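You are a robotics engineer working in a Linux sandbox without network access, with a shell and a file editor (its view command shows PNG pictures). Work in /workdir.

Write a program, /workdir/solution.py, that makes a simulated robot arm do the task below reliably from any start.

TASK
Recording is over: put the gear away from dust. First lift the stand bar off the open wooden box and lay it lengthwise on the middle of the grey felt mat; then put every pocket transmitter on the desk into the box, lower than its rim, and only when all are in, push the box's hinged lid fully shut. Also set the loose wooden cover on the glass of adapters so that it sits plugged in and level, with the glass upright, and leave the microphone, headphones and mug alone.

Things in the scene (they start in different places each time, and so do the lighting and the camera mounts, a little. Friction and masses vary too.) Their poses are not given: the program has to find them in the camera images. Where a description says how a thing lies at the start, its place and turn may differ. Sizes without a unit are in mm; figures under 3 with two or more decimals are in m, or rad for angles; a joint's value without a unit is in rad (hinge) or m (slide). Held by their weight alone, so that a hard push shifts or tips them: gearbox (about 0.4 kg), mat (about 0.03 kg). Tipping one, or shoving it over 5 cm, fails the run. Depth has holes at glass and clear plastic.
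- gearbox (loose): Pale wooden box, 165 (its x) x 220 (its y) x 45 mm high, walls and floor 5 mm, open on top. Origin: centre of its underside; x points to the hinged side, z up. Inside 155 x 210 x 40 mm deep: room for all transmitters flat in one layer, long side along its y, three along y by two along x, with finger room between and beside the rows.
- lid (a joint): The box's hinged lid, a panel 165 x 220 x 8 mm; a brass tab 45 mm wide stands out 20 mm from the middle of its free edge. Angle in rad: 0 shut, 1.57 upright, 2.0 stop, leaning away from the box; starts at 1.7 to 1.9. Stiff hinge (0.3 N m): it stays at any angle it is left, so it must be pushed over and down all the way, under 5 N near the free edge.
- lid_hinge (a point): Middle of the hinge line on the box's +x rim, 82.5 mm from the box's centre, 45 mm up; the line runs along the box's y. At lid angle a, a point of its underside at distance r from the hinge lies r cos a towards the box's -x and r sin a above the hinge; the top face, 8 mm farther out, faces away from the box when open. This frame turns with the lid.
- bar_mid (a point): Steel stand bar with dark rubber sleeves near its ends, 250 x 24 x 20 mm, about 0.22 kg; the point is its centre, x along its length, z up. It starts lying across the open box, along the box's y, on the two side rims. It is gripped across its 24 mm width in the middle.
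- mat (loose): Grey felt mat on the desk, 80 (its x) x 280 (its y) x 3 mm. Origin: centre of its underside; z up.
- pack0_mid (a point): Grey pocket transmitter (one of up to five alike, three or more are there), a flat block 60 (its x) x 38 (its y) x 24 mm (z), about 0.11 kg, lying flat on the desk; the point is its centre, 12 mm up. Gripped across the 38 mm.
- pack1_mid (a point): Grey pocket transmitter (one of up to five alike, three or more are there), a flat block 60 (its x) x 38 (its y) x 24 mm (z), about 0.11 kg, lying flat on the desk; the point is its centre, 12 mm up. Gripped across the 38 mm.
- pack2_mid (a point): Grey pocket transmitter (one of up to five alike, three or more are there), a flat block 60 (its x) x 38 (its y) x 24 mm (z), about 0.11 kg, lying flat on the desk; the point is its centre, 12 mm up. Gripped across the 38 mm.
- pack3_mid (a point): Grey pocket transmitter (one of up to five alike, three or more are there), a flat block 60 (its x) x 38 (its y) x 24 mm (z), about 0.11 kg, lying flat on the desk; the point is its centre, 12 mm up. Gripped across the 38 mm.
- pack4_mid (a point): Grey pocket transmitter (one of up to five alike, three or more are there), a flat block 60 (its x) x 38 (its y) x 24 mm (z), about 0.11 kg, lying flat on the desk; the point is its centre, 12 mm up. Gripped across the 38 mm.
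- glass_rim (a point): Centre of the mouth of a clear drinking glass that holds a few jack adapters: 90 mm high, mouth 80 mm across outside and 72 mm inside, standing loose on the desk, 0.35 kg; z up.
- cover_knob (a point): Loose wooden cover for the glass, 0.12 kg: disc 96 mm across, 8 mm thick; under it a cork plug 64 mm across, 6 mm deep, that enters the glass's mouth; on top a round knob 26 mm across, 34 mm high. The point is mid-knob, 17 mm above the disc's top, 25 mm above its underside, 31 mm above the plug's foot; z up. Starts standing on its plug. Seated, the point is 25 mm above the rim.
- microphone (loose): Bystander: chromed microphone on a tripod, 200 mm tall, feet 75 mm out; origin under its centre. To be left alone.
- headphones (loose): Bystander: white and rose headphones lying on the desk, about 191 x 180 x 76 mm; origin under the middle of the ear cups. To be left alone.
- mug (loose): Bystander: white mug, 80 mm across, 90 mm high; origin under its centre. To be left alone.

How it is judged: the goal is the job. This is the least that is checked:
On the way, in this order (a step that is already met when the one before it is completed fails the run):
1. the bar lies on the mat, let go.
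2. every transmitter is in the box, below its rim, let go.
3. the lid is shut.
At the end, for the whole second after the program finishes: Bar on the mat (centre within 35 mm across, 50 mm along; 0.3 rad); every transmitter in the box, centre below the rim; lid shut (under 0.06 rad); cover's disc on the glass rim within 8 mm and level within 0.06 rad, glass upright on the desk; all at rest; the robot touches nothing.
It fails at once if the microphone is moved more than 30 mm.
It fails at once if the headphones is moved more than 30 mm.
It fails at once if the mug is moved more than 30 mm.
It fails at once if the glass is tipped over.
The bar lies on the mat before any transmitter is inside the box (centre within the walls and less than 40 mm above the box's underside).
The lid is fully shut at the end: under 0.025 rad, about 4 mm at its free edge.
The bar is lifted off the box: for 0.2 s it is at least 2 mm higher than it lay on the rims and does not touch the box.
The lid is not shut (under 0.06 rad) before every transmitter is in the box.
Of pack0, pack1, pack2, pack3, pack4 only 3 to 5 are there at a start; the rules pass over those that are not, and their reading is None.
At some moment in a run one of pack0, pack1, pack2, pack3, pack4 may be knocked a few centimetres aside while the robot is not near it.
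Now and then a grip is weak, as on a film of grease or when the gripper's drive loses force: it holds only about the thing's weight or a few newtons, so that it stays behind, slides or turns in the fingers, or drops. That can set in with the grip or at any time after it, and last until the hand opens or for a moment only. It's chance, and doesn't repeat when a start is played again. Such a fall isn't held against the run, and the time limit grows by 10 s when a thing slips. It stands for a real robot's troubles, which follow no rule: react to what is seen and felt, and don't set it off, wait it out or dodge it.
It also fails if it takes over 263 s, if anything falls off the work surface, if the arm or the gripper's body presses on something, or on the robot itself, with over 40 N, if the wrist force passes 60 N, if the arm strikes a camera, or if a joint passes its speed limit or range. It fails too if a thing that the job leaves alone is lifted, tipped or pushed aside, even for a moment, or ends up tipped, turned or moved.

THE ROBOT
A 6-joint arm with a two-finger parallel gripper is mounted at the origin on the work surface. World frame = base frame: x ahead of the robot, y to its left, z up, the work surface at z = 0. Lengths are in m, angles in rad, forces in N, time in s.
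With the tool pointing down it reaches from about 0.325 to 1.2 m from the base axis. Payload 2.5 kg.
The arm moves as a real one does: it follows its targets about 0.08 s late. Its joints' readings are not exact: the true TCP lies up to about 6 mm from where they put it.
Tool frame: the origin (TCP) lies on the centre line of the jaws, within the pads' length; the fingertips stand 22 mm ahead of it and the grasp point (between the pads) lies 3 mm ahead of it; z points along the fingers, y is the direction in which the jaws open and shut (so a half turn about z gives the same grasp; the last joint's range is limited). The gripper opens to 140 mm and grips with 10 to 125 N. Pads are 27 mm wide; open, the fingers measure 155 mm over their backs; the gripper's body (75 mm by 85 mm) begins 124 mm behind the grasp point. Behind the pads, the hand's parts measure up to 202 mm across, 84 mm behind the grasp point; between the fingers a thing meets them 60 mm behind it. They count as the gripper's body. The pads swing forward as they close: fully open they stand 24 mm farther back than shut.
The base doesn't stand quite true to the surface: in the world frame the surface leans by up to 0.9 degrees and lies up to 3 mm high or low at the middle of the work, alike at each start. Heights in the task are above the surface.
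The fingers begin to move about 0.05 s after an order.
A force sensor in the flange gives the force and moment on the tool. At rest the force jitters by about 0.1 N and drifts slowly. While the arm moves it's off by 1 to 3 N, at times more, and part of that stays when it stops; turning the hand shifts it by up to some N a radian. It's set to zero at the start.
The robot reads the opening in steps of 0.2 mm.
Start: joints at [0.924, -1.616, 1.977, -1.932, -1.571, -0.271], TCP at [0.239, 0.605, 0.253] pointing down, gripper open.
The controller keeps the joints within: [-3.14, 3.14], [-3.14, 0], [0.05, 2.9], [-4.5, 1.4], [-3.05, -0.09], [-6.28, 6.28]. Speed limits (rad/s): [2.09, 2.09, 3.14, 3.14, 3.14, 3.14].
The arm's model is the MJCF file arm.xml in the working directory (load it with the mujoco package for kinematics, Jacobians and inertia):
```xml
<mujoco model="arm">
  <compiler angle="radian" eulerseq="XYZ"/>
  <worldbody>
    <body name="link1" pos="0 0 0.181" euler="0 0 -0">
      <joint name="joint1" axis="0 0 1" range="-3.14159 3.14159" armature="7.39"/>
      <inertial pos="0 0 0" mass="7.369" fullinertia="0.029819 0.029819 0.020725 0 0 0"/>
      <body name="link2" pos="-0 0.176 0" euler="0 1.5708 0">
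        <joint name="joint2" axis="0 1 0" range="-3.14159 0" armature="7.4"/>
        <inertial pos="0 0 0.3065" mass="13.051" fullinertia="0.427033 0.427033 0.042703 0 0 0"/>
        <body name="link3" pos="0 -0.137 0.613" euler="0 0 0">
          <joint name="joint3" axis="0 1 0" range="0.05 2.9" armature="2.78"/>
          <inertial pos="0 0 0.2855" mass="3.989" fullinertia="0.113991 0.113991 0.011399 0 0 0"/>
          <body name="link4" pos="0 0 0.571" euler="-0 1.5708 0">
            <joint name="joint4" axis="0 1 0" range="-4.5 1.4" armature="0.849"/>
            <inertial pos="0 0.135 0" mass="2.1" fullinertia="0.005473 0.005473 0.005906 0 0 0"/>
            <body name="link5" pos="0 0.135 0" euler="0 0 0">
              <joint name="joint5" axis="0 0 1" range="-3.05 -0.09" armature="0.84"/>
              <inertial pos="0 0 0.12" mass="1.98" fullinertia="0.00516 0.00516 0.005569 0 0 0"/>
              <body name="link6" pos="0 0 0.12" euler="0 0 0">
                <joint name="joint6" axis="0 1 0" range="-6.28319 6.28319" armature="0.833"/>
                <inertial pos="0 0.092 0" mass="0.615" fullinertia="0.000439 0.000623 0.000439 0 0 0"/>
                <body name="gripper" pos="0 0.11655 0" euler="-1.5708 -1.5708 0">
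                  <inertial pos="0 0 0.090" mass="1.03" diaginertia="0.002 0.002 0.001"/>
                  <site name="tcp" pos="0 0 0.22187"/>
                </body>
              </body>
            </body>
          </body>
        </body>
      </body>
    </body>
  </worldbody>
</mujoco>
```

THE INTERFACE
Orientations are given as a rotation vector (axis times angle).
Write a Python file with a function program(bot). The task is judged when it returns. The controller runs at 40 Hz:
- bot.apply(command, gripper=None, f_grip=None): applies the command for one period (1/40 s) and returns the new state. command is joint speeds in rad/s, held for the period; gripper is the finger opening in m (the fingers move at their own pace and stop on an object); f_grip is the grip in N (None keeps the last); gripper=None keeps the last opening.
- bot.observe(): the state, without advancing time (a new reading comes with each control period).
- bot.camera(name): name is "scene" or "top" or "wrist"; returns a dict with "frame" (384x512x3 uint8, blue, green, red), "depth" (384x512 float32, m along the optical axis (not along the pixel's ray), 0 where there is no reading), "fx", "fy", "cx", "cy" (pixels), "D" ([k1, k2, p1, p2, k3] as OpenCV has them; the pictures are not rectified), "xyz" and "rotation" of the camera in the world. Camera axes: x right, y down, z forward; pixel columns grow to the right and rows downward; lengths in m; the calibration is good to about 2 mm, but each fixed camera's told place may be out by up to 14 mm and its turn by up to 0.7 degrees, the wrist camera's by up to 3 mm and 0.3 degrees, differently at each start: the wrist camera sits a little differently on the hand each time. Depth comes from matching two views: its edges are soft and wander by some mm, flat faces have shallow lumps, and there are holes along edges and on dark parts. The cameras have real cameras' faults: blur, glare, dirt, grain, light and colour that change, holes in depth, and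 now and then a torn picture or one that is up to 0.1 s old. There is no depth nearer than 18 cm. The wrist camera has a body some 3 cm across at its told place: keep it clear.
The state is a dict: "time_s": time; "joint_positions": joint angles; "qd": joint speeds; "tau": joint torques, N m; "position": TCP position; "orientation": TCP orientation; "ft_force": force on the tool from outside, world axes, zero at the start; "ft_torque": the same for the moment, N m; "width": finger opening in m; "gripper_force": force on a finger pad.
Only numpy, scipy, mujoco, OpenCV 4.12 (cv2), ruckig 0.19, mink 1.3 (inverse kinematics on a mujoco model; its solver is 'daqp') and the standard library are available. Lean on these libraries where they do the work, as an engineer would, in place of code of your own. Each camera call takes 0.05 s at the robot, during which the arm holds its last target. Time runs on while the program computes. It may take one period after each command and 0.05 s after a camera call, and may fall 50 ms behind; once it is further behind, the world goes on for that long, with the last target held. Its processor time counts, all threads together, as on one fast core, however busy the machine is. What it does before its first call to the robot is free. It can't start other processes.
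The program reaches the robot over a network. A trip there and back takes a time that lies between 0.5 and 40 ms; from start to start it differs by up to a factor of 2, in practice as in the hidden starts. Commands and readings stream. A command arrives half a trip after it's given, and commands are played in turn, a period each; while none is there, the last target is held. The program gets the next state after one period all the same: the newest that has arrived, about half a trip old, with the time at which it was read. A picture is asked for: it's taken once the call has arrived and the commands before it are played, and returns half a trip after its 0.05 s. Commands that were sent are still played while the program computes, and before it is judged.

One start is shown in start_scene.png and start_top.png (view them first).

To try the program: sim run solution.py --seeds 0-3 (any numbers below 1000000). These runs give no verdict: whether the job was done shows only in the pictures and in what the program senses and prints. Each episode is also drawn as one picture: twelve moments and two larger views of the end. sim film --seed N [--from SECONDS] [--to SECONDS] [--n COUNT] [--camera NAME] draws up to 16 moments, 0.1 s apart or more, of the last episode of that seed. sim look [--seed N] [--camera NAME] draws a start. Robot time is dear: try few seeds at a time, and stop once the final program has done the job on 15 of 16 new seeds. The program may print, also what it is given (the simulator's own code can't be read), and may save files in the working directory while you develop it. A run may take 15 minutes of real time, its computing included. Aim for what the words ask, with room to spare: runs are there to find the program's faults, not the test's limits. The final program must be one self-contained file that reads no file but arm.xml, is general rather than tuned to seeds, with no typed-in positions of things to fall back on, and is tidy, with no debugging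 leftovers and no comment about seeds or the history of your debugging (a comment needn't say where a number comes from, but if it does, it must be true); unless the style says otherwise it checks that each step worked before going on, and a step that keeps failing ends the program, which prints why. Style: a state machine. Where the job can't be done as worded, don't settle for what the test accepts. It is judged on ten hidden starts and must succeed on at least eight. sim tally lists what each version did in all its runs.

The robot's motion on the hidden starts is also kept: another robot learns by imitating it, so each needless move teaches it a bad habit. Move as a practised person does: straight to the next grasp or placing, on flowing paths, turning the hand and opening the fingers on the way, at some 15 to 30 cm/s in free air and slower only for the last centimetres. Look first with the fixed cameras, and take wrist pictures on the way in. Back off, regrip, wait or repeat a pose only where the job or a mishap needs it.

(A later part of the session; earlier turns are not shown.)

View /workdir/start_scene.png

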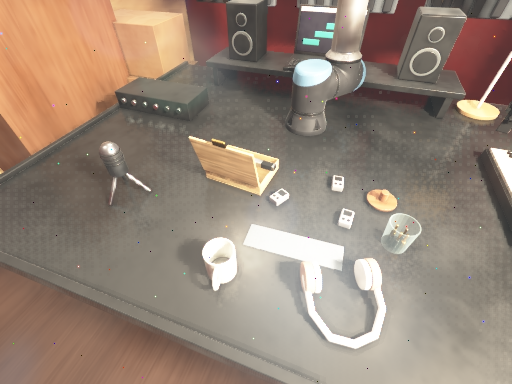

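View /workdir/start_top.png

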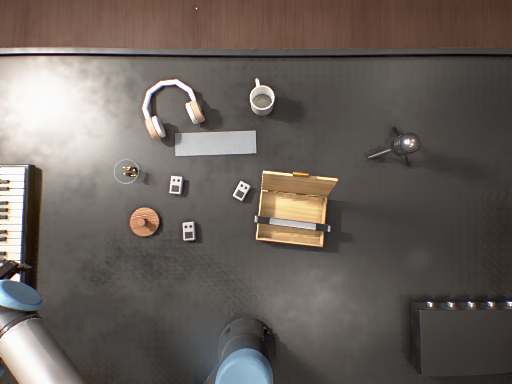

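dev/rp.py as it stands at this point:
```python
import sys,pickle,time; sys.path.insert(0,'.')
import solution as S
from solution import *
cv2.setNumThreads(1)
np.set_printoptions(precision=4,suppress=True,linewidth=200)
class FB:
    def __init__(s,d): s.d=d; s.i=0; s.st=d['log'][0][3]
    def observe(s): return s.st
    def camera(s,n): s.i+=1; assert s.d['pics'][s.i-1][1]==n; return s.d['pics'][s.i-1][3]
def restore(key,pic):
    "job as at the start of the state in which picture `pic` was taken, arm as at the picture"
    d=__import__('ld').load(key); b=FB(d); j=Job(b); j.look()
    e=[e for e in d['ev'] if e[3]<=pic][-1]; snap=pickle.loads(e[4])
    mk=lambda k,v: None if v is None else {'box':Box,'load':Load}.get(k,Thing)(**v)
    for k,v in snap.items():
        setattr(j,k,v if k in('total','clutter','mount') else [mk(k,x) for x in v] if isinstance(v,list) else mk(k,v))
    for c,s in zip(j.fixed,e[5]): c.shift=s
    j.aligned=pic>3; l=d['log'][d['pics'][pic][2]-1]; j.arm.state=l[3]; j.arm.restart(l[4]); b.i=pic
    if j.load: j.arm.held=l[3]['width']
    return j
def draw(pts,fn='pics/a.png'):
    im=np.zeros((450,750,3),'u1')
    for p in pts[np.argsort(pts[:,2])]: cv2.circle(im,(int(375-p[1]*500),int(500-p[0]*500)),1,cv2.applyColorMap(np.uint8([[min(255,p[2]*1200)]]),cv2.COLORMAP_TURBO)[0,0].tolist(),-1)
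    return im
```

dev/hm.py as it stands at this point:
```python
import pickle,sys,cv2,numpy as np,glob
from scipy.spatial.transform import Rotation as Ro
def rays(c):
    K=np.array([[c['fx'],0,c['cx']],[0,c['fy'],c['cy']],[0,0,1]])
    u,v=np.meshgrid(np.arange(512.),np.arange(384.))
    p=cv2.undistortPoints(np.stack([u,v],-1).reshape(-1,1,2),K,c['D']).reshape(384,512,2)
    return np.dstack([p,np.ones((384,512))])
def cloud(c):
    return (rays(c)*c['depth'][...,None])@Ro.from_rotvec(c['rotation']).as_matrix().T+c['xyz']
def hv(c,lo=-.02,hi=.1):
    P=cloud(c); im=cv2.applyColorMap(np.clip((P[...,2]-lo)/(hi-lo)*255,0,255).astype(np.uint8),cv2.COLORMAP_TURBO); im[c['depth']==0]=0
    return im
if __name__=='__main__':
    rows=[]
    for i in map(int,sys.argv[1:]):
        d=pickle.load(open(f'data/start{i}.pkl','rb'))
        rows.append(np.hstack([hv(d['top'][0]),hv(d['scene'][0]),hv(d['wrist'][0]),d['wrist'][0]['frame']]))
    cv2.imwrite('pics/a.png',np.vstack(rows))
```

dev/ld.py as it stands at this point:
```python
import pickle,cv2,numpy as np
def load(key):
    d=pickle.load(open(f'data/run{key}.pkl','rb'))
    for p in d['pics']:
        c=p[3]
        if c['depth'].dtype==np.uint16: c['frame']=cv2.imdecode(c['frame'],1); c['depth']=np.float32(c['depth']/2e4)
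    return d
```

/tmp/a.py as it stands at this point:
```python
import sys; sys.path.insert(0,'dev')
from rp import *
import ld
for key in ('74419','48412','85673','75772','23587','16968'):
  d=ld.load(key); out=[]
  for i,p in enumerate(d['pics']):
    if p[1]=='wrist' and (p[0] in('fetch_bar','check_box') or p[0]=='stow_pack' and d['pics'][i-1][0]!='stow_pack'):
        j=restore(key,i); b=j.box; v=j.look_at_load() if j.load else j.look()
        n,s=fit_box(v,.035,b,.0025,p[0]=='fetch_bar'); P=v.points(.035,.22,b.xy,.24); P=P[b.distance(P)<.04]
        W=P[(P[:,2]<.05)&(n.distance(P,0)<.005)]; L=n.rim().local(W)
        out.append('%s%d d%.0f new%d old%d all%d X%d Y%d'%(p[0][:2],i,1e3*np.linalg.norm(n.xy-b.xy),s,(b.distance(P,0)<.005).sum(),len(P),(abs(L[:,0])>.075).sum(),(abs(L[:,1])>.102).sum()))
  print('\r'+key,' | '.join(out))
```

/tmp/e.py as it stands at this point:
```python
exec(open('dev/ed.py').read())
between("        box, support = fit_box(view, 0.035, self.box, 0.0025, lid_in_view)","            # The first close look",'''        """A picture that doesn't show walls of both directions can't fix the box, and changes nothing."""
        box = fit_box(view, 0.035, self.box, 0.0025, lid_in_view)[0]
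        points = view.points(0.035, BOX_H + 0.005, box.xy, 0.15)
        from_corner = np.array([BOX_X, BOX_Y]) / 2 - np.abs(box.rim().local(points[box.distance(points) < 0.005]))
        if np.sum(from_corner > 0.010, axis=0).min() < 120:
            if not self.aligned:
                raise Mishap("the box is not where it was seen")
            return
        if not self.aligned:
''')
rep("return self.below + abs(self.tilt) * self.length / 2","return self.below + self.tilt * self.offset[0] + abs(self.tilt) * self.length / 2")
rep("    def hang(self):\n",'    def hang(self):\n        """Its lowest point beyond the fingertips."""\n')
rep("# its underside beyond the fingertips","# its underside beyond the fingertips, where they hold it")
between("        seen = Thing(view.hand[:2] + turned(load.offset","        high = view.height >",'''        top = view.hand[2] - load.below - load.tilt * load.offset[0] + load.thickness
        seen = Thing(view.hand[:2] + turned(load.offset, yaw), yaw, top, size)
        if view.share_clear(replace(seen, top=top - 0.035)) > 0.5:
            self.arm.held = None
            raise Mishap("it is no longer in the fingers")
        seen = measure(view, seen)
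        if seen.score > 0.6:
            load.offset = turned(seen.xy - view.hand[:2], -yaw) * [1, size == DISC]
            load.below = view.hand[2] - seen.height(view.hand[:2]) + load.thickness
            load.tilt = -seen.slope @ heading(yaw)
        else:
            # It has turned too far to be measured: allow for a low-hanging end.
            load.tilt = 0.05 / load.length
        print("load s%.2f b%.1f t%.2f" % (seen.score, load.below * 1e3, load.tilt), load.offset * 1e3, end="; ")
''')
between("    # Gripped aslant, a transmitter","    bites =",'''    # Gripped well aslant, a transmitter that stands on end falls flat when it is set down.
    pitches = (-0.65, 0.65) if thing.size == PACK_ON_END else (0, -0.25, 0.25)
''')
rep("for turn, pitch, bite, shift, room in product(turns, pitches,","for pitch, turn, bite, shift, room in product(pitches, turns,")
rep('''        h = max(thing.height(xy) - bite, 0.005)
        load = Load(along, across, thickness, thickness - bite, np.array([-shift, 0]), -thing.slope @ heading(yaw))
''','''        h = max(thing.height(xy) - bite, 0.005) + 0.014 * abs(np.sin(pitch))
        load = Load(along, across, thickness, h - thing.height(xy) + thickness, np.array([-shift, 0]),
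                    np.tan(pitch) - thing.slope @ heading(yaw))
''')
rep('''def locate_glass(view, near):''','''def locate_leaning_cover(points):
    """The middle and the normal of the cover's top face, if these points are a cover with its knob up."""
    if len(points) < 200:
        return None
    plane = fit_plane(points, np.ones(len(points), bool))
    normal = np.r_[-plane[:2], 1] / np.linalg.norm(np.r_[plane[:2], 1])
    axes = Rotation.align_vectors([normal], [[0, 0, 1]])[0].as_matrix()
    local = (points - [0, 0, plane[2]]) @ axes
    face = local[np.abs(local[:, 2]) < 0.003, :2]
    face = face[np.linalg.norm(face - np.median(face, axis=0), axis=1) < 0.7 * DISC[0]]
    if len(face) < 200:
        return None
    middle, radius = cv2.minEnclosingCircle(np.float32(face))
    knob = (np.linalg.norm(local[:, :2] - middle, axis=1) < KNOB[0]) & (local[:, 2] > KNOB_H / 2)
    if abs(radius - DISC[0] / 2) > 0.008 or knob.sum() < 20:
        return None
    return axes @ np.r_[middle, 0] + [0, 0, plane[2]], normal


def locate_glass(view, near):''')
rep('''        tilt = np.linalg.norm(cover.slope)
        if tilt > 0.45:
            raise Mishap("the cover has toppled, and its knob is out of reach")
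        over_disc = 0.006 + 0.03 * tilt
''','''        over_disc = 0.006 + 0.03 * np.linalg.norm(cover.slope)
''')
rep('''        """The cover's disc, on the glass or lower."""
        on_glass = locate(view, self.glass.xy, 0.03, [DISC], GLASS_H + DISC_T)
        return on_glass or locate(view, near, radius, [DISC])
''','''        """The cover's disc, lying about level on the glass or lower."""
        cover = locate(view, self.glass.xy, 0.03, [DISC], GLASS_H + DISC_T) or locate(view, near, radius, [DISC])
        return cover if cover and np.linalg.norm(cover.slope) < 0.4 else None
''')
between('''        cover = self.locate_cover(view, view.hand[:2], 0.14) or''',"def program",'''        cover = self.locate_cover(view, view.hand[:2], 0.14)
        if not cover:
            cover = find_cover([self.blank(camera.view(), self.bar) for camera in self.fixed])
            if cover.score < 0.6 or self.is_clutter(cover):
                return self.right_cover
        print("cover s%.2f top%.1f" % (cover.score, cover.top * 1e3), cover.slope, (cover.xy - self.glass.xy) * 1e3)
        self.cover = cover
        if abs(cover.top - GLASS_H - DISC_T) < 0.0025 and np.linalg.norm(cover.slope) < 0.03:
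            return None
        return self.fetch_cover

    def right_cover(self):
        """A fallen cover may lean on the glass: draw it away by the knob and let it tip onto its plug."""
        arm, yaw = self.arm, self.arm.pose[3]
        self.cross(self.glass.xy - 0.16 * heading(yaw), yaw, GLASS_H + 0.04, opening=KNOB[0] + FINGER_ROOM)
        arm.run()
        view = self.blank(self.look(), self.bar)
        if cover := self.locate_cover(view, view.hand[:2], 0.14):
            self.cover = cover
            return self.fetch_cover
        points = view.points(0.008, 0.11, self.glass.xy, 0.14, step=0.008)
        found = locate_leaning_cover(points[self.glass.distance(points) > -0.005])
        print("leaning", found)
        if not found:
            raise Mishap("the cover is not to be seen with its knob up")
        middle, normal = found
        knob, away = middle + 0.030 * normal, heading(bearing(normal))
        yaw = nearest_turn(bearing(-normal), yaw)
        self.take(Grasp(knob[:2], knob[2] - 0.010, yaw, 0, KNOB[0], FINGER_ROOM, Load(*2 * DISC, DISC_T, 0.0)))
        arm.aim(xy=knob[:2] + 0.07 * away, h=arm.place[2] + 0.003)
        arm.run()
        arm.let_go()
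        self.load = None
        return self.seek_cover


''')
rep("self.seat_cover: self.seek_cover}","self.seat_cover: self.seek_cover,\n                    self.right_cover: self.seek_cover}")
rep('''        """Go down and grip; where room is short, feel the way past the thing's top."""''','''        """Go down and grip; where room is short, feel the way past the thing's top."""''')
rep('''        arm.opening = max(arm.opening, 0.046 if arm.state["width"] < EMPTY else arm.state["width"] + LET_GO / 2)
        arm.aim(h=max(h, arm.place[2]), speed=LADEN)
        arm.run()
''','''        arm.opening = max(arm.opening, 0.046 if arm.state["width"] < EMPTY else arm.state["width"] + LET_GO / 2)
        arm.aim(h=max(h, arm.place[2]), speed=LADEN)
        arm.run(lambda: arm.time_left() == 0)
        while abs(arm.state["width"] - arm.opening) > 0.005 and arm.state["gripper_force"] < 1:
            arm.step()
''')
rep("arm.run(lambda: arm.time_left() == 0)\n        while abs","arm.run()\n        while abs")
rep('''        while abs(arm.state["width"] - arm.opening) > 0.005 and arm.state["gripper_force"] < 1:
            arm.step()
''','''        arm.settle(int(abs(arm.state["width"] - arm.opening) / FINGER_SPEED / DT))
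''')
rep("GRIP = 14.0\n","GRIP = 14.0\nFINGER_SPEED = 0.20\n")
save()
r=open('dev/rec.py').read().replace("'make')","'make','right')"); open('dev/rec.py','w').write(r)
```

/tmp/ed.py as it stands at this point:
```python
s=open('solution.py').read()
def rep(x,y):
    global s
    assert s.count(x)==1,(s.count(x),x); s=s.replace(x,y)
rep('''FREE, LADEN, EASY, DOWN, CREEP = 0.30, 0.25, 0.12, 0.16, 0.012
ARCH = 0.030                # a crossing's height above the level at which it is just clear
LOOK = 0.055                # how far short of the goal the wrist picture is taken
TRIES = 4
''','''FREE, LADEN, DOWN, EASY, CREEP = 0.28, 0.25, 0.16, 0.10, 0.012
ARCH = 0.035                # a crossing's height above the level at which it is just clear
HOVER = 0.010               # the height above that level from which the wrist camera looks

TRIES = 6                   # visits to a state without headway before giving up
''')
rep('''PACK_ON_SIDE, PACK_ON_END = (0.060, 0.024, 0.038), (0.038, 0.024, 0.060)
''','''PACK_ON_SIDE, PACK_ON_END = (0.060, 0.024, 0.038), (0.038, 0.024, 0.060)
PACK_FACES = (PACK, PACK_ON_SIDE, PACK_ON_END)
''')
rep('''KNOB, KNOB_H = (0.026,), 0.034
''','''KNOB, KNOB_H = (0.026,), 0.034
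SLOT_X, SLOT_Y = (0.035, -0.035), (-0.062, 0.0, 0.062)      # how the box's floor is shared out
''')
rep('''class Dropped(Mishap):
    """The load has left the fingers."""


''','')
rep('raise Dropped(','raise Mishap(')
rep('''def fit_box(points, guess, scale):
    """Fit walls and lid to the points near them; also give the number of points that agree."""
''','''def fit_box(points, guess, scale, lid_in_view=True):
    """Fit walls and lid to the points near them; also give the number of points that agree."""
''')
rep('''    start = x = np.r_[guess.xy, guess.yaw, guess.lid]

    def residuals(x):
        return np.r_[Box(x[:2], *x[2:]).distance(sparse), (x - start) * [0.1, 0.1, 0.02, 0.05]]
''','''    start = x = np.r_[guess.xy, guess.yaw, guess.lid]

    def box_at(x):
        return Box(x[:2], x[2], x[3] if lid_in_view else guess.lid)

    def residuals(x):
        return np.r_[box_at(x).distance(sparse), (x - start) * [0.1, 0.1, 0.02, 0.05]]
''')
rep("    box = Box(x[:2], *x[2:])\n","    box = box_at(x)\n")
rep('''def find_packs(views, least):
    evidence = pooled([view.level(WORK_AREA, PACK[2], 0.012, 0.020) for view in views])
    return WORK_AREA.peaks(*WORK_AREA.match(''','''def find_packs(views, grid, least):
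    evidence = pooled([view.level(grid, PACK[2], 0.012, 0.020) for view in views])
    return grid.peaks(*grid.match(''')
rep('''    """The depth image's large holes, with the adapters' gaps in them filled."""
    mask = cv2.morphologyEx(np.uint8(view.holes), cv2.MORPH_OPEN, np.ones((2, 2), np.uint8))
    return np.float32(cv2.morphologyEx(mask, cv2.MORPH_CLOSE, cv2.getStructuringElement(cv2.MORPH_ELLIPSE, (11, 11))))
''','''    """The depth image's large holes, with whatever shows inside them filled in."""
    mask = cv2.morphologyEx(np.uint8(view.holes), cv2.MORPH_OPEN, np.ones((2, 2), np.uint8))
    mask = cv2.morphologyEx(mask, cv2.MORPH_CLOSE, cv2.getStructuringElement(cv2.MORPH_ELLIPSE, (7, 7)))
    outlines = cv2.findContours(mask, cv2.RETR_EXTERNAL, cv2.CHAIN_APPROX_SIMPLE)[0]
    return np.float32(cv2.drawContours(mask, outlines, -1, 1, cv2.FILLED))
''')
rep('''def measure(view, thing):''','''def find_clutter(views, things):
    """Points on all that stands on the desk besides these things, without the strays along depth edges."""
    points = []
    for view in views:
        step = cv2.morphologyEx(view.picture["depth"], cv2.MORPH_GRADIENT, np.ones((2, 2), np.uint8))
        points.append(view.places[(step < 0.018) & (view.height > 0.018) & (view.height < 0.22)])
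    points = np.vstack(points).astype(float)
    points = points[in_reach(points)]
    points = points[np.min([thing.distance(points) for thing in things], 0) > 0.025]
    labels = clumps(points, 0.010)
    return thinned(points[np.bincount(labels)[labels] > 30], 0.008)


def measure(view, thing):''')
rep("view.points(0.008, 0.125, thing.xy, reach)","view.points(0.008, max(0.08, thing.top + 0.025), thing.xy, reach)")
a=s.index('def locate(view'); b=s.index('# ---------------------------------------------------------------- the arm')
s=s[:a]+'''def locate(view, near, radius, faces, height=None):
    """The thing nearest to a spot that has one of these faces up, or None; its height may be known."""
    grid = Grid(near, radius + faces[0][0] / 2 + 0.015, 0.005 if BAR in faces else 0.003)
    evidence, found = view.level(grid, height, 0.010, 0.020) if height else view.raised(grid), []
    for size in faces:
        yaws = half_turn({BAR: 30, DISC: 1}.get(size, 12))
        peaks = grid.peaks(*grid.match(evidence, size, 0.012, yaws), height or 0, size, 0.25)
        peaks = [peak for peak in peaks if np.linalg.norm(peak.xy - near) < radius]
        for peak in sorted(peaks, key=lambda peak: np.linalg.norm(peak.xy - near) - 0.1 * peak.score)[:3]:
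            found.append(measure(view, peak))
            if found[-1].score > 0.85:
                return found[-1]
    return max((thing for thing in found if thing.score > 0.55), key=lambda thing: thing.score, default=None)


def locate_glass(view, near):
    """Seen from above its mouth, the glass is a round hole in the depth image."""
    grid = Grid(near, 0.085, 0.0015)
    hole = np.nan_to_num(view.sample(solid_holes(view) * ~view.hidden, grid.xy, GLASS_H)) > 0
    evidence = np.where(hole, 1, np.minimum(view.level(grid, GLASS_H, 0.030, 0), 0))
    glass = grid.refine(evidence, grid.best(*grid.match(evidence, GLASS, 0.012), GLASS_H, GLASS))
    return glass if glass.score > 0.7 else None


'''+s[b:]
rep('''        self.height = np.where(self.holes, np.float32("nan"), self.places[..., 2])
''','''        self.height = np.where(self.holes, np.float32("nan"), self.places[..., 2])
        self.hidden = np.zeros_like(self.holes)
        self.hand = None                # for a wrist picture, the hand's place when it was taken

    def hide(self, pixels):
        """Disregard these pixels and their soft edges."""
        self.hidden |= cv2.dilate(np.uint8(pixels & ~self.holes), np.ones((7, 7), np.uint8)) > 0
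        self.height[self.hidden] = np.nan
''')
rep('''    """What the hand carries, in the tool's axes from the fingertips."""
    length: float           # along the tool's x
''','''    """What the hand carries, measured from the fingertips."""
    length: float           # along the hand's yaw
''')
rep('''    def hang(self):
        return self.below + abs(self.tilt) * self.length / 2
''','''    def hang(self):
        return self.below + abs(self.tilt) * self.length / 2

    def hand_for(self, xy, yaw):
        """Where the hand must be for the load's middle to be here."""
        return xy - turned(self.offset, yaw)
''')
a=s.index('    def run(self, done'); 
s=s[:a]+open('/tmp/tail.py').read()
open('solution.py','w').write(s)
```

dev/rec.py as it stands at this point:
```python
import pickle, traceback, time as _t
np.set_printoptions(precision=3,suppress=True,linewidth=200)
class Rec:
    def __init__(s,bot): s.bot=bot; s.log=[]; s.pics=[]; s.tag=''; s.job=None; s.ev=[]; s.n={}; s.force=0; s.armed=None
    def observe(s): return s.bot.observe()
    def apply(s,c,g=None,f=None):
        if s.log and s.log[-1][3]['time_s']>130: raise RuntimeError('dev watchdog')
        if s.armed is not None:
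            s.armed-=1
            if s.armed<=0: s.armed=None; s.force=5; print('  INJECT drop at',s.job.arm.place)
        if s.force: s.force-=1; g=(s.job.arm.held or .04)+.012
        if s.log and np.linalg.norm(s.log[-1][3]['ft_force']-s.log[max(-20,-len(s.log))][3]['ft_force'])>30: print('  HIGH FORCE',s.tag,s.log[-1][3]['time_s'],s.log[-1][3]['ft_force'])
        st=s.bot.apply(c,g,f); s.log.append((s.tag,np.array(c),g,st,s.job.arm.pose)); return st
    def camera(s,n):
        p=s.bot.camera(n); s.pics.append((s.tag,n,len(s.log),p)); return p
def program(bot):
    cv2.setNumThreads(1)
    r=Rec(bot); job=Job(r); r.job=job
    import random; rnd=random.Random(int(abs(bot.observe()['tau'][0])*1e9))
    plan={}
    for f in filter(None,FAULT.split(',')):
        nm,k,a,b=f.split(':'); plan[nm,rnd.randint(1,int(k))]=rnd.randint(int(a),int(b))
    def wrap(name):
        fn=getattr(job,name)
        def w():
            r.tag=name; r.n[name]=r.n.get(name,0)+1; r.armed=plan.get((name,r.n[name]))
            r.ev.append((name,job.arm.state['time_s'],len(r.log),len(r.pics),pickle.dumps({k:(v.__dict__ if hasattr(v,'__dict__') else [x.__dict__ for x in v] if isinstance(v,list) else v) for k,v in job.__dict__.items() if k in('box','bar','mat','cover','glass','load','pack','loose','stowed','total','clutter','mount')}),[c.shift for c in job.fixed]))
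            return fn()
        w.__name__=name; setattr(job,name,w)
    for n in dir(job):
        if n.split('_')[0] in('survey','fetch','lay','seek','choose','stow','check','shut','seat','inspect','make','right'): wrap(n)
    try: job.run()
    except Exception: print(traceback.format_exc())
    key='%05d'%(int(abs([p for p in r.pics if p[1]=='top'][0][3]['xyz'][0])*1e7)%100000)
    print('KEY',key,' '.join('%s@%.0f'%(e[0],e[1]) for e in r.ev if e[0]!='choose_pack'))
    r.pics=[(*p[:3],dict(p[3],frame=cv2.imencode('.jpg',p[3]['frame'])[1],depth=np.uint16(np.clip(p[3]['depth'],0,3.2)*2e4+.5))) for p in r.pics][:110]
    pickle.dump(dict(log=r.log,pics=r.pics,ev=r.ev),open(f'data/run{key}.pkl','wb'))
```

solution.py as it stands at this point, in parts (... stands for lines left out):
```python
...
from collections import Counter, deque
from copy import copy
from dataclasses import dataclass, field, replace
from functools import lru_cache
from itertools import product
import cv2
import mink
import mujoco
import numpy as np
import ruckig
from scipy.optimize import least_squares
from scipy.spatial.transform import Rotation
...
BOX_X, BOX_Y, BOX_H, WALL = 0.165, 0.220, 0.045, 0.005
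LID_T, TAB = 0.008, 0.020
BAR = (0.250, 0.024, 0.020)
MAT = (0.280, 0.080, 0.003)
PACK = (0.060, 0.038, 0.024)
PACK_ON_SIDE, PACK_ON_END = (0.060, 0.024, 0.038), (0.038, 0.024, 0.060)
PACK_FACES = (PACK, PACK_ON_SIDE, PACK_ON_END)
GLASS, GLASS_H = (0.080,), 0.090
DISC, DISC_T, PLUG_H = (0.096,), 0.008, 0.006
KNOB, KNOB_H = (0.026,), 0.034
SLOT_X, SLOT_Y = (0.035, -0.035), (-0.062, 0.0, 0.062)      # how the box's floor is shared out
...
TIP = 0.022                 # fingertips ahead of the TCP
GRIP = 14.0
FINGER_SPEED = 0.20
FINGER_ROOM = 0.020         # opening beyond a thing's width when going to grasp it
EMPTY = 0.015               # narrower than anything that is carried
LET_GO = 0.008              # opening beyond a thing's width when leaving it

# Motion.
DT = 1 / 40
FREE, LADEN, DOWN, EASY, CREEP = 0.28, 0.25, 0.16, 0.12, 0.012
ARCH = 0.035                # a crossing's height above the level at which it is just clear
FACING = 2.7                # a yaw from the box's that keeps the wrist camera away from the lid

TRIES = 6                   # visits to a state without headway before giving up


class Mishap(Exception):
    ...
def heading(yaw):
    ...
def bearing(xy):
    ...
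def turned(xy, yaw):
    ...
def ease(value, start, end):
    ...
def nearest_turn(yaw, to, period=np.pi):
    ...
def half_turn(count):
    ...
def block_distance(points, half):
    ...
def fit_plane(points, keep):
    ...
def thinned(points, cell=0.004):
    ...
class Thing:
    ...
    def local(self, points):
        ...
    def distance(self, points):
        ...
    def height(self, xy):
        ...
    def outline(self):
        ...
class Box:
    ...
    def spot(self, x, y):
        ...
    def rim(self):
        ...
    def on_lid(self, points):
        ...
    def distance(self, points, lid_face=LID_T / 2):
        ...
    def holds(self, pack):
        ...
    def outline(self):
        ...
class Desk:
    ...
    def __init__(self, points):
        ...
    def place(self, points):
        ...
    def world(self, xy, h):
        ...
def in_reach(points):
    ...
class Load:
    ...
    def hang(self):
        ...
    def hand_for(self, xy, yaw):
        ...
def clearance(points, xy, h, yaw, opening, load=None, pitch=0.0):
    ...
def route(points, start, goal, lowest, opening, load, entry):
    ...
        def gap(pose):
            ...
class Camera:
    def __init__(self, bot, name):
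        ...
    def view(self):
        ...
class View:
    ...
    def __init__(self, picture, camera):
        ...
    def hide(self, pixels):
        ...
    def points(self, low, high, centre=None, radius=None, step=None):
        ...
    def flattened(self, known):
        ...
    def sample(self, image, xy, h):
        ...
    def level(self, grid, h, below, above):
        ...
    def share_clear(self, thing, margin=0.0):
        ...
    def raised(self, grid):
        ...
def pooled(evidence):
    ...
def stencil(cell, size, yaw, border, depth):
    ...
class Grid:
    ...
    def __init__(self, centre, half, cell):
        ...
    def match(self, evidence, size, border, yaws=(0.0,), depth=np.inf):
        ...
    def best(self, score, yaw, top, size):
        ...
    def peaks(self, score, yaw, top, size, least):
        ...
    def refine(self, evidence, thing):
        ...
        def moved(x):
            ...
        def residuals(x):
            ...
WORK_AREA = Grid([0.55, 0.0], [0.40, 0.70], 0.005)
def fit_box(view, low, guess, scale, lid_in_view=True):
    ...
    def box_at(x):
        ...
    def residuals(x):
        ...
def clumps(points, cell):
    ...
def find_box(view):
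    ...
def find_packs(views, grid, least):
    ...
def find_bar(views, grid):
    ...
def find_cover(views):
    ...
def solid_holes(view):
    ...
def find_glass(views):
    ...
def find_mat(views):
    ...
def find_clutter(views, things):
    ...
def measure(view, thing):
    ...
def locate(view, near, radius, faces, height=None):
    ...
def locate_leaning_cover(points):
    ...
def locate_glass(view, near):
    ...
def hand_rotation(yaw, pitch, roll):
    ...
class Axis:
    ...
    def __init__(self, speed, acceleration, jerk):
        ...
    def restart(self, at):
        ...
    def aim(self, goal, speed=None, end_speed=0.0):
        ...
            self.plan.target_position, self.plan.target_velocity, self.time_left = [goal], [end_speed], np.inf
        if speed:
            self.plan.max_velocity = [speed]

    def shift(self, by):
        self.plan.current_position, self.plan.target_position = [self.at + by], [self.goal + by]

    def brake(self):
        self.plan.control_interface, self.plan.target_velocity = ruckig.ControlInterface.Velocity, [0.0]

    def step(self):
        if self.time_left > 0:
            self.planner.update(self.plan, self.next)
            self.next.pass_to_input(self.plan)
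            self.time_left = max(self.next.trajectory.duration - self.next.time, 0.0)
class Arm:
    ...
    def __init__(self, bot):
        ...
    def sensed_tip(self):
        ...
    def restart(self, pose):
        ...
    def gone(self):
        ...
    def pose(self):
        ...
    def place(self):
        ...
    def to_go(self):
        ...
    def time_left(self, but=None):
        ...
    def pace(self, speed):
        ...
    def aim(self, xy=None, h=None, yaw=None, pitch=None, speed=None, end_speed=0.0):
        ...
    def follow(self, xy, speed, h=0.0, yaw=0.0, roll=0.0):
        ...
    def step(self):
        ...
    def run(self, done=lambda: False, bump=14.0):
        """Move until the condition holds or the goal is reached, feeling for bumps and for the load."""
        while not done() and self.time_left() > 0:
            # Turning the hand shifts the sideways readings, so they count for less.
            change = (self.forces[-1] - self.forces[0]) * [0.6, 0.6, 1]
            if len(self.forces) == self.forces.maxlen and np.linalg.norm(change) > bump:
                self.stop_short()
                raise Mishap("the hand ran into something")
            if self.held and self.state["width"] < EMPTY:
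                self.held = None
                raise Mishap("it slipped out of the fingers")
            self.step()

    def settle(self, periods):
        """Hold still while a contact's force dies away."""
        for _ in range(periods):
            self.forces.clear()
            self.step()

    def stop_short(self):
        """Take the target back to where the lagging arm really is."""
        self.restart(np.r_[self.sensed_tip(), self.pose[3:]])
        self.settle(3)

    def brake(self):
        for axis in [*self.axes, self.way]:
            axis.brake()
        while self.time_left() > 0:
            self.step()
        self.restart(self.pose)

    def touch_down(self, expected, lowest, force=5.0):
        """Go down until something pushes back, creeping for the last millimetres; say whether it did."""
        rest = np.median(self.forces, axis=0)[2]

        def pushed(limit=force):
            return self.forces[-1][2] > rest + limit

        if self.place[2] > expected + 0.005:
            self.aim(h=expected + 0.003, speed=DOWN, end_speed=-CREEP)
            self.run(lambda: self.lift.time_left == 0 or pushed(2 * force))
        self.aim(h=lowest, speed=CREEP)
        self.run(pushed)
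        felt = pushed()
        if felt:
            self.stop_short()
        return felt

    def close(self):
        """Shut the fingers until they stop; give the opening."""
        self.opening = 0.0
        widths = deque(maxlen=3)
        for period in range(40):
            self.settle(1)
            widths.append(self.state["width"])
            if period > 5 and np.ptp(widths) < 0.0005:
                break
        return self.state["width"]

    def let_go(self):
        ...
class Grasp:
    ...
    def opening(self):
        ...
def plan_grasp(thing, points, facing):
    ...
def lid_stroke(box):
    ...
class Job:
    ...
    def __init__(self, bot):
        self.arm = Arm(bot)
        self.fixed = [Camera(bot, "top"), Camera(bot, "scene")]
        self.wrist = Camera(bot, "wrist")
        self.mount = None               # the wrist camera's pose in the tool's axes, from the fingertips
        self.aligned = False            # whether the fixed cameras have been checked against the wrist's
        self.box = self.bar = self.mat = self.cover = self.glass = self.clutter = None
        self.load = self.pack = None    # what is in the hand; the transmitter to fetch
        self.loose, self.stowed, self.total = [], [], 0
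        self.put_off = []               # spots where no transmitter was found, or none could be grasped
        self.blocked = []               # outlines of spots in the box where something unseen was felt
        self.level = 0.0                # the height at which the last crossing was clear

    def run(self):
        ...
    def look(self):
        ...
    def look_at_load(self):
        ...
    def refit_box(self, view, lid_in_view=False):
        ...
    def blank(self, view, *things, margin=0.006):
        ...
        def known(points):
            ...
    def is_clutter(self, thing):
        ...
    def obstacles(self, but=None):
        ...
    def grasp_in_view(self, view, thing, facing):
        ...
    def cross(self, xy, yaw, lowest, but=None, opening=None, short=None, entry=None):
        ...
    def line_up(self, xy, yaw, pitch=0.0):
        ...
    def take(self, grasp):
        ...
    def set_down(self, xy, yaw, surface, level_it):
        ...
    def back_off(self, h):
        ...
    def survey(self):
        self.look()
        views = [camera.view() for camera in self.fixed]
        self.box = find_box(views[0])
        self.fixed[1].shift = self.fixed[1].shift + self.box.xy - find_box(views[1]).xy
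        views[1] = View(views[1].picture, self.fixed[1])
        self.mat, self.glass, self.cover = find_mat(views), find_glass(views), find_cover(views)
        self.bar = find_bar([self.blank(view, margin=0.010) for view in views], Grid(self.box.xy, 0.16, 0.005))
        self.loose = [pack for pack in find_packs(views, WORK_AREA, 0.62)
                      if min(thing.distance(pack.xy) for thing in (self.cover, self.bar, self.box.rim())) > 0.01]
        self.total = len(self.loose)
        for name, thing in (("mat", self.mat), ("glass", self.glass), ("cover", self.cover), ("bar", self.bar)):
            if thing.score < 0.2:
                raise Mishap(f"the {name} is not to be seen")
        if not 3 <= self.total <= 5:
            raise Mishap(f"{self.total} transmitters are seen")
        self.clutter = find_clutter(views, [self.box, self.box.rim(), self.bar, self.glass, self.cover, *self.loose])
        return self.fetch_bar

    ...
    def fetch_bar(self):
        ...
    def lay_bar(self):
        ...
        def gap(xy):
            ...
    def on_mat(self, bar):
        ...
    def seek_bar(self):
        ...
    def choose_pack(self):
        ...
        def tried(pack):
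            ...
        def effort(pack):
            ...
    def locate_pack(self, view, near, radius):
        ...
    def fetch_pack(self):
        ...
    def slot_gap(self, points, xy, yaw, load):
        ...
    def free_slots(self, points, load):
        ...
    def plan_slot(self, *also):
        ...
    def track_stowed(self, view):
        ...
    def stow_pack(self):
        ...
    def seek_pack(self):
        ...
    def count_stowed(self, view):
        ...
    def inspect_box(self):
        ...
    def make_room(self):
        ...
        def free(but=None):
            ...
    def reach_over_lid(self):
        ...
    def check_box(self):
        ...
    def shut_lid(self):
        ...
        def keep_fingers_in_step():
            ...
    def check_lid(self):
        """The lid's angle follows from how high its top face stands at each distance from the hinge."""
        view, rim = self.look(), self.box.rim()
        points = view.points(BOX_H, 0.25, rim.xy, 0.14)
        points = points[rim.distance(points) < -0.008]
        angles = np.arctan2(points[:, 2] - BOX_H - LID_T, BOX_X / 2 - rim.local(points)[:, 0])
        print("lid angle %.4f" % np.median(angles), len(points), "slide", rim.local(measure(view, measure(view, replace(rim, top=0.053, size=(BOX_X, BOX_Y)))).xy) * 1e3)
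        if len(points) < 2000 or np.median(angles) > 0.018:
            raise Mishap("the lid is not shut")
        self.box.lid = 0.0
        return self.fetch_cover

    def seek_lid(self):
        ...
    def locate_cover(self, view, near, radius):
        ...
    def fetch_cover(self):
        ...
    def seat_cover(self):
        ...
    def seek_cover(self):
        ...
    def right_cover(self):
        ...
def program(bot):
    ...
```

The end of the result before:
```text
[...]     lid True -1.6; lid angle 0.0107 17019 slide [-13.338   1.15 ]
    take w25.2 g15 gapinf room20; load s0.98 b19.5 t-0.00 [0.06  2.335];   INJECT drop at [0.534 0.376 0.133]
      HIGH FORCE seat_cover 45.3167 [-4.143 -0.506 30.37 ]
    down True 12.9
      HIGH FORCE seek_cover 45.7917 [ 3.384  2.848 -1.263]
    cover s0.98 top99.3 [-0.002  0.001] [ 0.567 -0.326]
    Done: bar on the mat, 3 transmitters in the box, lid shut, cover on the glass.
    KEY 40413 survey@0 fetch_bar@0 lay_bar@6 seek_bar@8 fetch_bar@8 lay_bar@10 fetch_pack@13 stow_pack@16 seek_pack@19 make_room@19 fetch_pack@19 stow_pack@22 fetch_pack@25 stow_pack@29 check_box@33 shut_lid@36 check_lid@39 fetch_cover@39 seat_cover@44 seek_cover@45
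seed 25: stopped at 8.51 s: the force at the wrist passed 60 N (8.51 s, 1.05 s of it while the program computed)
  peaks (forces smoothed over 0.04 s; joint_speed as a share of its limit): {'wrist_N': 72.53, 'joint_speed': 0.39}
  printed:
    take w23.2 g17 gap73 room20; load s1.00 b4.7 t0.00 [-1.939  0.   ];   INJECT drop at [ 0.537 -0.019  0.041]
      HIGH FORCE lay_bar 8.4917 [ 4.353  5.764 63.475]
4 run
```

```bash
cd /workdir; cat > /tmp/a.py <<'E'
import sys; sys.path.insert(0,'dev')
from rp import *
from hm import hv
import ld
ims=[]
for k in ('74419','48412'):
    d=ld.load(k); i=[i for i,p in enumerate(d['pics']) if p[0]=='right_cover'][0]
    for q in (i-3,i,i-1):
        p=d['pics'][q]; u,w={'wrist':(272,180),'scene':(425,210)}[p[1]]
        ims.append(np.vstack([cv2.resize(np.uint8(np.clip(f[w-80:w+80,u-80:u+80],0,255)),None,fx=2,fy=2,interpolation=cv2.INTER_CUBIC) for f in (p[3]['frame']*1.4,hv(p[3],0,.13))]))
cv2.imwrite('pics/a.png',np.hstack(ims))
d=ld.load('74419')
for a,b in((40,40.9),(49.3,50.6)):
  for l in d['log']:
    s=l[3]
    if a<s['time_s']<b and l[0]=='stow_pack': print('%.2f %.4f %.4f'%(s['time_s'],s['position'][2],l[4][2]),s['ft_force'].round(1))
print([(i,p[0]) for i,p in enumerate(d['pics']) if p[1]=='wrist'][8:26])
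E
python /tmp/a.py
```

View /workdir/pics/a.png

```text
40.02 0.0870 0.0524 [-2.5 -0.4 -1.3]
40.04 0.0829 0.0484 [-3.  -0.2 -0.1]
40.07 0.0789 0.0444 [-2.9  0.2 -0.3]
40.09 0.0749 0.0404 [-3.3 -0.2  0.1]
40.12 0.0709 0.0364 [-3.8  0.4 -0.6]
40.14 0.0669 0.0324 [-3.6  0.2 -0.5]
40.17 0.0629 0.0287 [-4.  -0.2 -1.1]
40.19 0.0590 0.0253 [-3.1 -0.1 -1.6]
40.22 0.0551 0.0223 [-3.6  0.  -1.8]
40.24 0.0514 0.0198 [-4.1 -0.  -1.9]
40.27 0.0481 0.0180 [-3.5 -0.  -1.4]
40.29 0.0452 0.0168 [-2.8  0.4 -1.7]
40.32 0.0427 0.0159 [-2.5 -0.1 -2.1]
40.34 0.0407 0.0154 [-2.9 -0.1 -2.4]
40.37 0.0393 0.0151 [-3.2 -0.  -1.9]
40.39 0.0383 0.0148 [-6.3  1.5 10.4]
40.42 0.0378 0.0163 [-9.4  4.  25.5]
40.44 0.0378 0.0163 [-4.2  1.  11.6]
40.47 0.0380 0.0163 [-2.6  0.2  2.4]
40.49 0.0381 0.0163 [-3.1  1.2  0.3]
40.52 0.0382 0.0163 [-3.3  1.  -0.5]
40.54 0.0382 0.0163 [-3.1  0.9  0. ]
40.57 0.0382 0.0163 [-3.2  0.6  0.3]
49.31 0.0610 0.0381 [ 0.   0.6 -0.4]
49.33 0.0607 0.0378 [ 0.1  0.6 -0.3]
49.36 0.0604 0.0375 [-0.2  0.4 -0.4]
49.38 0.0601 0.0372 [ 0.2  0.4 -0.3]
49.41 0.0598 0.0369 [ 0.3  0.7 -0.6]
49.43 0.0595 0.0366 [ 0.   0.2 -0.6]
49.46 0.0592 0.0363 [ 0.4  0.  -0.5]
49.48 0.0589 0.0360 [ 0.1 -0.1 -0.3]
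49.51 0.0586 0.0357 [ 0.4  0.1 -0. ]
49.53 0.0583 0.0354 [ 0.2  0.5 -0.4]
49.56 0.0580 0.0351 [ 0.4  0.4 -0.1]
49.58 0.0577 0.0348 [ 0.4  0.4 -0.6]
49.61 0.0574 0.0345 [ 0.2  0.4 -0.1]
49.63 0.0571 0.0342 [ 0.3  0.  -0.2]
49.66 0.0568 0.0339 [ 0.5  0.1 -0.3]
49.68 0.0565 0.0336 [-0.   0.5 -0.3]
49.71 0.0562 0.0333 [ 0.2  0.5 -0.3]
49.73 0.0559 0.0330 [ 0.2  0.3 -0.1]
49.76 0.0556 0.0327 [ 0.2  0.5 -0.3]
49.78 0.0553 0.0324 [ 0.3  0.5 -0.1]
49.81 0.0550 0.0321 [ 0.3  0.6 -0.4]
49.83 0.0547 0.0318 [ 0.   0.4 -0.7]
49.86 0.0544 0.0315 [ 0.   0.3 -0.5]
49.88 0.0541 0.0312 [ 0.   0.6 -0.3]
49.91 0.0538 0.0309 [-0.2  0.8 -0.3]
49.93 0.0535 0.0306 [-0.   0.9 -0.5]
49.96 0.0532 0.0303 [-0.2  0.9 -0.8]
49.98 0.0529 0.0300 [-0.2  0.8 -0.7]
50.01 0.0526 0.0300 [-0.4  0.9 -1. ]
50.03 0.0523 0.0300 [-0.5  1.  -0.7]
50.06 0.0521 0.0300 [ 0.2  0.6 -0.3]
50.08 0.0520 0.0298 [-0.2  0.7 -0.3]
50.11 0.0519 0.0294 [ 0.   1.  -0.1]
50.13 0.0518 0.0287 [-0.1  1.1  0.2]
50.16 0.0516 0.0278 [0.1 0.7 0.1]
50.18 0.0512 0.0267 [0.1 0.7 0.2]
50.21 0.0505 0.0257 [ 0.2  0.7 -0. ]
50.23 0.0497 0.0249 [ 0.3  0.6 -0.1]
50.26 0.0489 0.0243 [-0.3  1.  -0.5]
50.28 0.0480 0.0239 [ 0.7  0.6 -0.5]
50.31 0.0472 0.0236 [ 0.4  0.9 -0.7]
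50.33 0.0466 0.0233 [-0.3  0.6 -0.8]
50.36 0.0460 0.0230 [-0.2  1.2 -0.6]
50.38 0.0456 0.0227 [-0.2  1.1 -0.6]
50.41 0.0453 0.0224 [-0.   1.2 -0.7]
50.43 0.0450 0.0221 [-0.3  1.  -0.2]
50.46 0.0447 0.0218 [-0.1  1.4 -0.3]
50.48 0.0444 0.0215 [-0.3  1.1 -0.6]
50.51 0.0441 0.0212 [-0.2  0.7 -0.3]
50.53 0.0438 0.0209 [-0.3  0.6 -0.8]
50.56 0.0435 0.0206 [-0.5  0.7 -0.5]
50.58 0.0432 0.0203 [-0.1  0.5 -0.6]
[(12, 'stow_pack'), (15, 'fetch_pack'), (16, 'stow_pack'), (17, 'seek_pack'), (20, 'fetch_pack'), (21, 'stow_pack'), (22, 'stow_pack'), (25, 'fetch_pack'), (26, 'stow_pack'), (27, 'stow_pack'), (30, 'fetch_pack'), (31, 'fetch_pack'), (32, 'stow_pack'), (33, 'stow_pack'), (36, 'check_box'), (37, 'check_lid'), (38, 'fetch_cover'), (39, 'seat_cover')]
```

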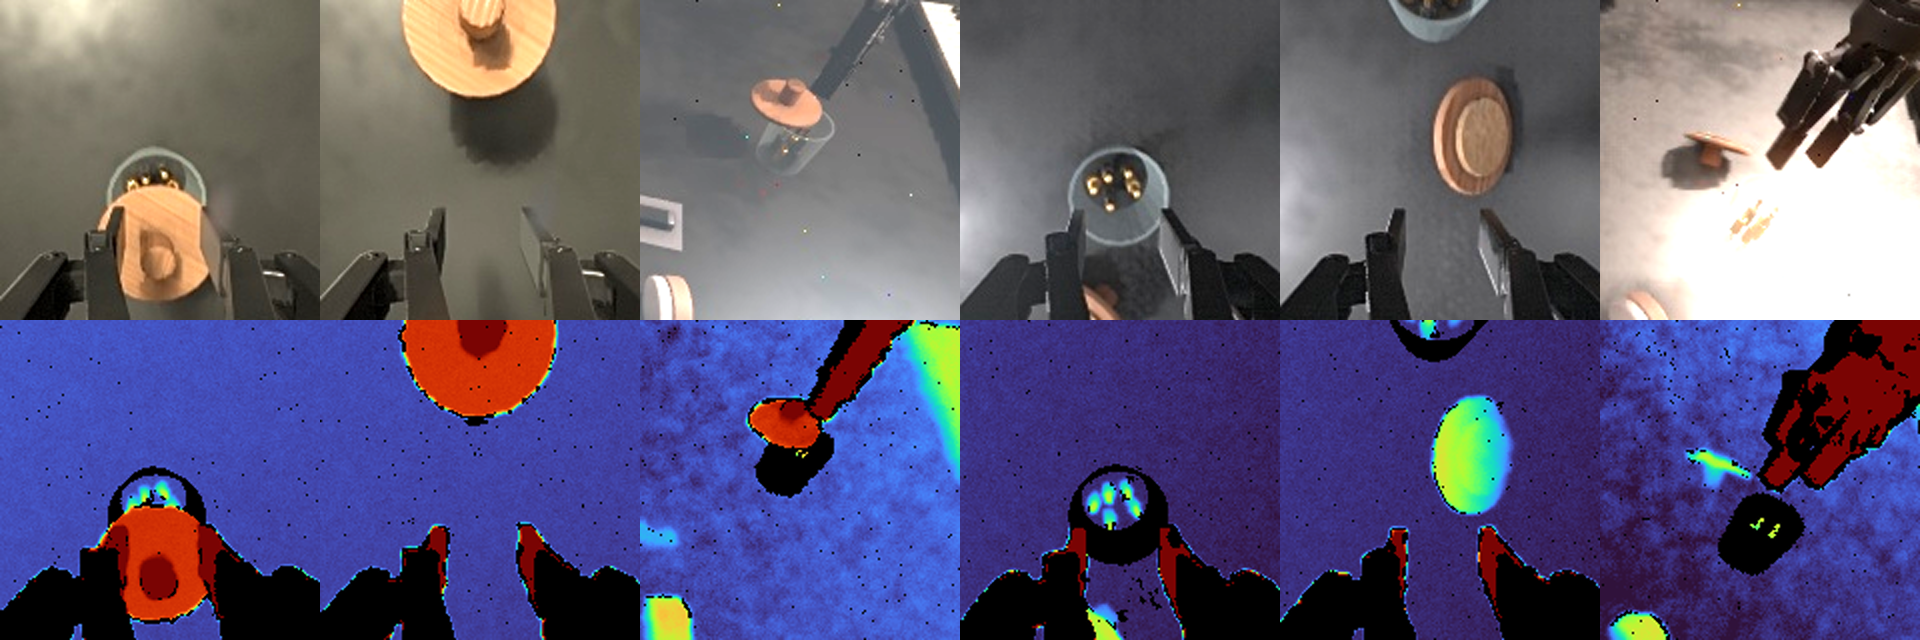

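```bash
cd /workdir; cat > /tmp/e.py <<'E'
exec(open('dev/ed.py').read())
between("def locate_leaning_cover","def locate_glass",'''def locate_toppled_cover(points):
    """The middle of the cover's disc and the direction of its knob, if these points are the cover."""
    if len(points) < 200:
        return None
    plane = fit_plane(points, np.ones(len(points), bool))
    axes = Rotation.align_vectors([np.r_[-plane[:2], 1]], [[0, 0, 1]])[0].as_matrix()
    local = (points - [0, 0, plane[2]]) @ axes
    face = local[np.abs(local[:, 2]) < PLUG_H, :2]
    face = face[np.linalg.norm(face - np.median(face, axis=0), axis=1) < 0.7 * DISC[0]]
    if len(face) < 200:
        return None
    middle, radius = cv2.minEnclosingCircle(np.float32(face))
    if abs(radius - DISC[0] / 2) > 0.008:
        return None
    knob_up = np.sum((np.linalg.norm(local[:, :2] - middle, axis=1) < KNOB[0]) & (local[:, 2] > KNOB_H / 2)) > 20
    return axes @ np.r_[middle, -DISC_T / 2] + [0, 0, plane[2]], axes[:, 2] * (1 if knob_up else -1)


''')
rep("self.glass.xy, 0.03, [DISC]","self.glass.xy, 0.05, [DISC]")
rep("GLASS_H - DISC_T) < 0.0025","GLASS_H - DISC_T) < 0.004")
rep('''"""A fallen cover may lean on the glass: draw it away by the knob and let it tip onto its plug."""''','''"""Grip a toppled cover across its disc, stand it aslant where it first lay, and let it tip onto its plug."""''')
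between("        points = view.points(0.008, 0.11, self.glass.xy","        arm.let_go()\n        self.load = None\n        return self.seek_cover",'''        points = view.points(0.008, 0.11, self.glass.xy, 0.20, step=0.008)
        found = locate_toppled_cover(points[self.glass.distance(points) > -0.005])
        print("toppled", found)
        if not found:
            raise Mishap("the cover is not to be seen")
        middle, knob = found
        tilt, radius, bite = np.arccos(knob[2]), DISC[0] / 2, 0.018
        pitch = max(tilt - 1.0, 0) / 2
        yaw = nearest_turn(bearing(-knob), np.pi / 2, 2 * np.pi)
        xy, h = middle[:2] + bite * np.sin(pitch) * heading(yaw), max(middle[2] - bite * np.cos(pitch), 0.004)
        self.cross(xy, yaw, GLASS_H + 0.04, opening=DISC[0] + FINGER_ROOM)
        gap = clearance(self.obstacles(self.cover), xy, h, yaw, arm.opening, pitch=pitch)
        self.take(Grasp(xy, h, yaw, pitch, DISC[0], FINGER_ROOM, Load(*2 * DISC, radius, radius - bite), gap))
        away = bearing(self.first_cover_spot - self.glass.xy)
        xy, yaw = self.first_cover_spot + 0.03 * heading(away), nearest_turn(away, np.pi / 2, 2 * np.pi)
        self.cross(xy, yaw, GLASS_H + 0.045, self.cover)
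        self.line_up(xy, yaw, -pitch)
        arm.touch_down(radius * np.sin(tilt - 2 * pitch) - 0.005, 0.004)
''')
rep("self.clutter = find_clutter(","self.first_cover_spot = self.cover.xy\n        self.clutter = find_clutter(")
rep("self.glass = self.clutter = None","self.glass = self.clutter = self.first_cover_spot = None")
between("            # Turning the hand shifts","            self.step()\n\n    def settle",'''            # Turning the hand shifts the sideways readings, so they count for less.
            x, y, z = self.forces[-1] - self.forces[0]
            if len(self.forces) == self.forces.maxlen and max(0.6 * np.hypot(x, y), z) > bump:
                self.stop_short()
                raise Mishap("the hand ran into something")
            if self.held and self.state["width"] < self.held - 0.003:
                if self.lift.speed < 0:
                    self.lift.restart(self.lift.at + self.sensed_tip()[2] - self.pose[2])
                raise Mishap("it slipped in the fingers")
''')
rep('''    def brake(self):
        for axis in [*self.axes, self.way]:''','''    def brake(self):
        """Come to rest, and feel whether the load is still there."""
        for axis in [*self.axes, self.way]:''')
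rep('''        self.restart(self.pose)
''','''        self.restart(self.pose)
        if self.held:
            width = self.close()
            self.held = width if width > EMPTY else None
''')
rep("if period > 5 and np.ptp(widths) < 0.0005:","if period > 5 and np.ptp(widths) < 0.0005 or widths[-1] < EMPTY:")
between("        if self.place[2] > expected + 0.005:","        self.aim(h=lowest, speed=CREEP)",'''        for above, run_up, speed, end_speed in ((0.033, 0.008, DOWN, SLOW), (0.003, 0.002, SLOW, CREEP)):
            if self.place[2] > expected + above + run_up and not pushed(2 * force):
                self.aim(h=expected + above, speed=speed, end_speed=-end_speed)
                self.run(lambda: self.lift.time_left == 0 or pushed(2 * force))
''')
rep("FREE, LADEN, DOWN, EASY, CREEP = 0.28, 0.25, 0.16, 0.12, 0.012","FREE, LADEN, DOWN, EASY, SLOW, CREEP = 0.28, 0.25, 0.16, 0.12, 0.07, 0.012")
between('''        """The lid's angle follows''',"        self.box.lid = 0.0",'''        """The shut lid lies parallel to the desk, just over the rim."""
        view, rim = self.look(), self.box.rim()
        lid = measure(view, replace(rim, top=BOX_H + LID_T, size=(BOX_X, BOX_Y)))
        print("lid", lid.slope @ heading(rim.yaw), "%.1f" % (lid.top * 1e3), "%.2f" % lid.score, "slide", rim.local(lid.xy) * 1e3)
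        if lid.score < 0.3 or abs(lid.slope @ heading(rim.yaw)) > 0.015 or abs(lid.top - BOX_H - LID_T) > 0.004:
            raise Mishap("the lid is not shut")
''')
save()
r=open('dev/rec.py').read().replace("s.force=5;","s.force=4;").replace("+.012","+.004"); open('dev/rec.py','w').write(r)
E
python /tmp/e.py; cat > /tmp/a.py <<'E'
import sys; sys.path.insert(0,'dev')
from rp import *
import ld
for k in ('74419','48412','40413','85673','75772','23587','16968','63554','76487'):
    d=ld.load(k); i=[i for i,p in enumerate(d['pics']) if p[0]=='check_lid'][0]
    j=restore(k,i); t=time.process_time(); j.check_lid(); print(time.process_time()-t)
for k in ('74419','48412'):
    d=ld.load(k); i=[i for i,p in enumerate(d['pics']) if p[0]=='right_cover'][0]
    j=restore(k,i); v=j.look(); print(j.locate_cover(v,v.hand[:2],.14)); P=v.points(0.008, 0.11, j.glass.xy, 0.20, step=0.008); print(locate_toppled_cover(P[j.glass.distance(P)>-.005]),j.glass.xy)
    j=restore(k,i-3); v=j.look(); print(j.locate_cover(v,v.hand[:2],.14))
E
python /tmp/a.py
```

```text
lid 0.0002742496462120728 53.3 0.91 slide [-7.3957  1.5843]
0.04444323199999989
lid 0.00017699389534840974 53.8 0.91 slide [-11.9755   0.9845]
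0.04967816099999989
lid 0.00039647407651551296 53.9 0.91 slide [-13.4193   1.3363]
0.05108034200000011
lid 0.0004385996266854642 53.2 0.88 slide [-7.8257  2.64  ]
0.044389062000000035
lid 0.0007806279224571356 53.3 0.92 slide [-8.0724  1.3609]
0.041706993000000026
lid 0.00036121736527779883 53.6 0.90 slide [-11.0888   2.4689]
0.05010534499999997
lid 0.0003827466003663437 53.6 0.92 slide [-10.3418   2.3116]
0.04736397499999967
lid 0.0005620738248178713 53.2 0.89 slide [-9.9482  2.9279]
0.04894726599999988
lid -0.00017310044307749777 53.4 0.91 slide [-9.3834  1.463 ]
0.04375406400000026
Thing(xy=array([0.4494, 0.4277]), yaw=np.float64(0.0), top=np.float64(0.1039502092154445), size=(0.096,), score=0.9799373040752352, slope=array([0.0016, 0.0034]))
(array([0.4488, 0.4259, 0.0999]), array([ 0.0002,  0.0031, -1.    ])) [0.467  0.4545]
Thing(xy=array([0.4509, 0.4285]), yaw=np.float64(0.0), top=np.float64(0.10405406974168921), size=(0.096,), score=0.9710144927536232, slope=array([-0.0063,  0.0048]))
None
(array([0.4567, 0.3472, 0.0402]), array([-0.3209,  0.5497, -0.7713])) [0.5381 0.4293]
None
```

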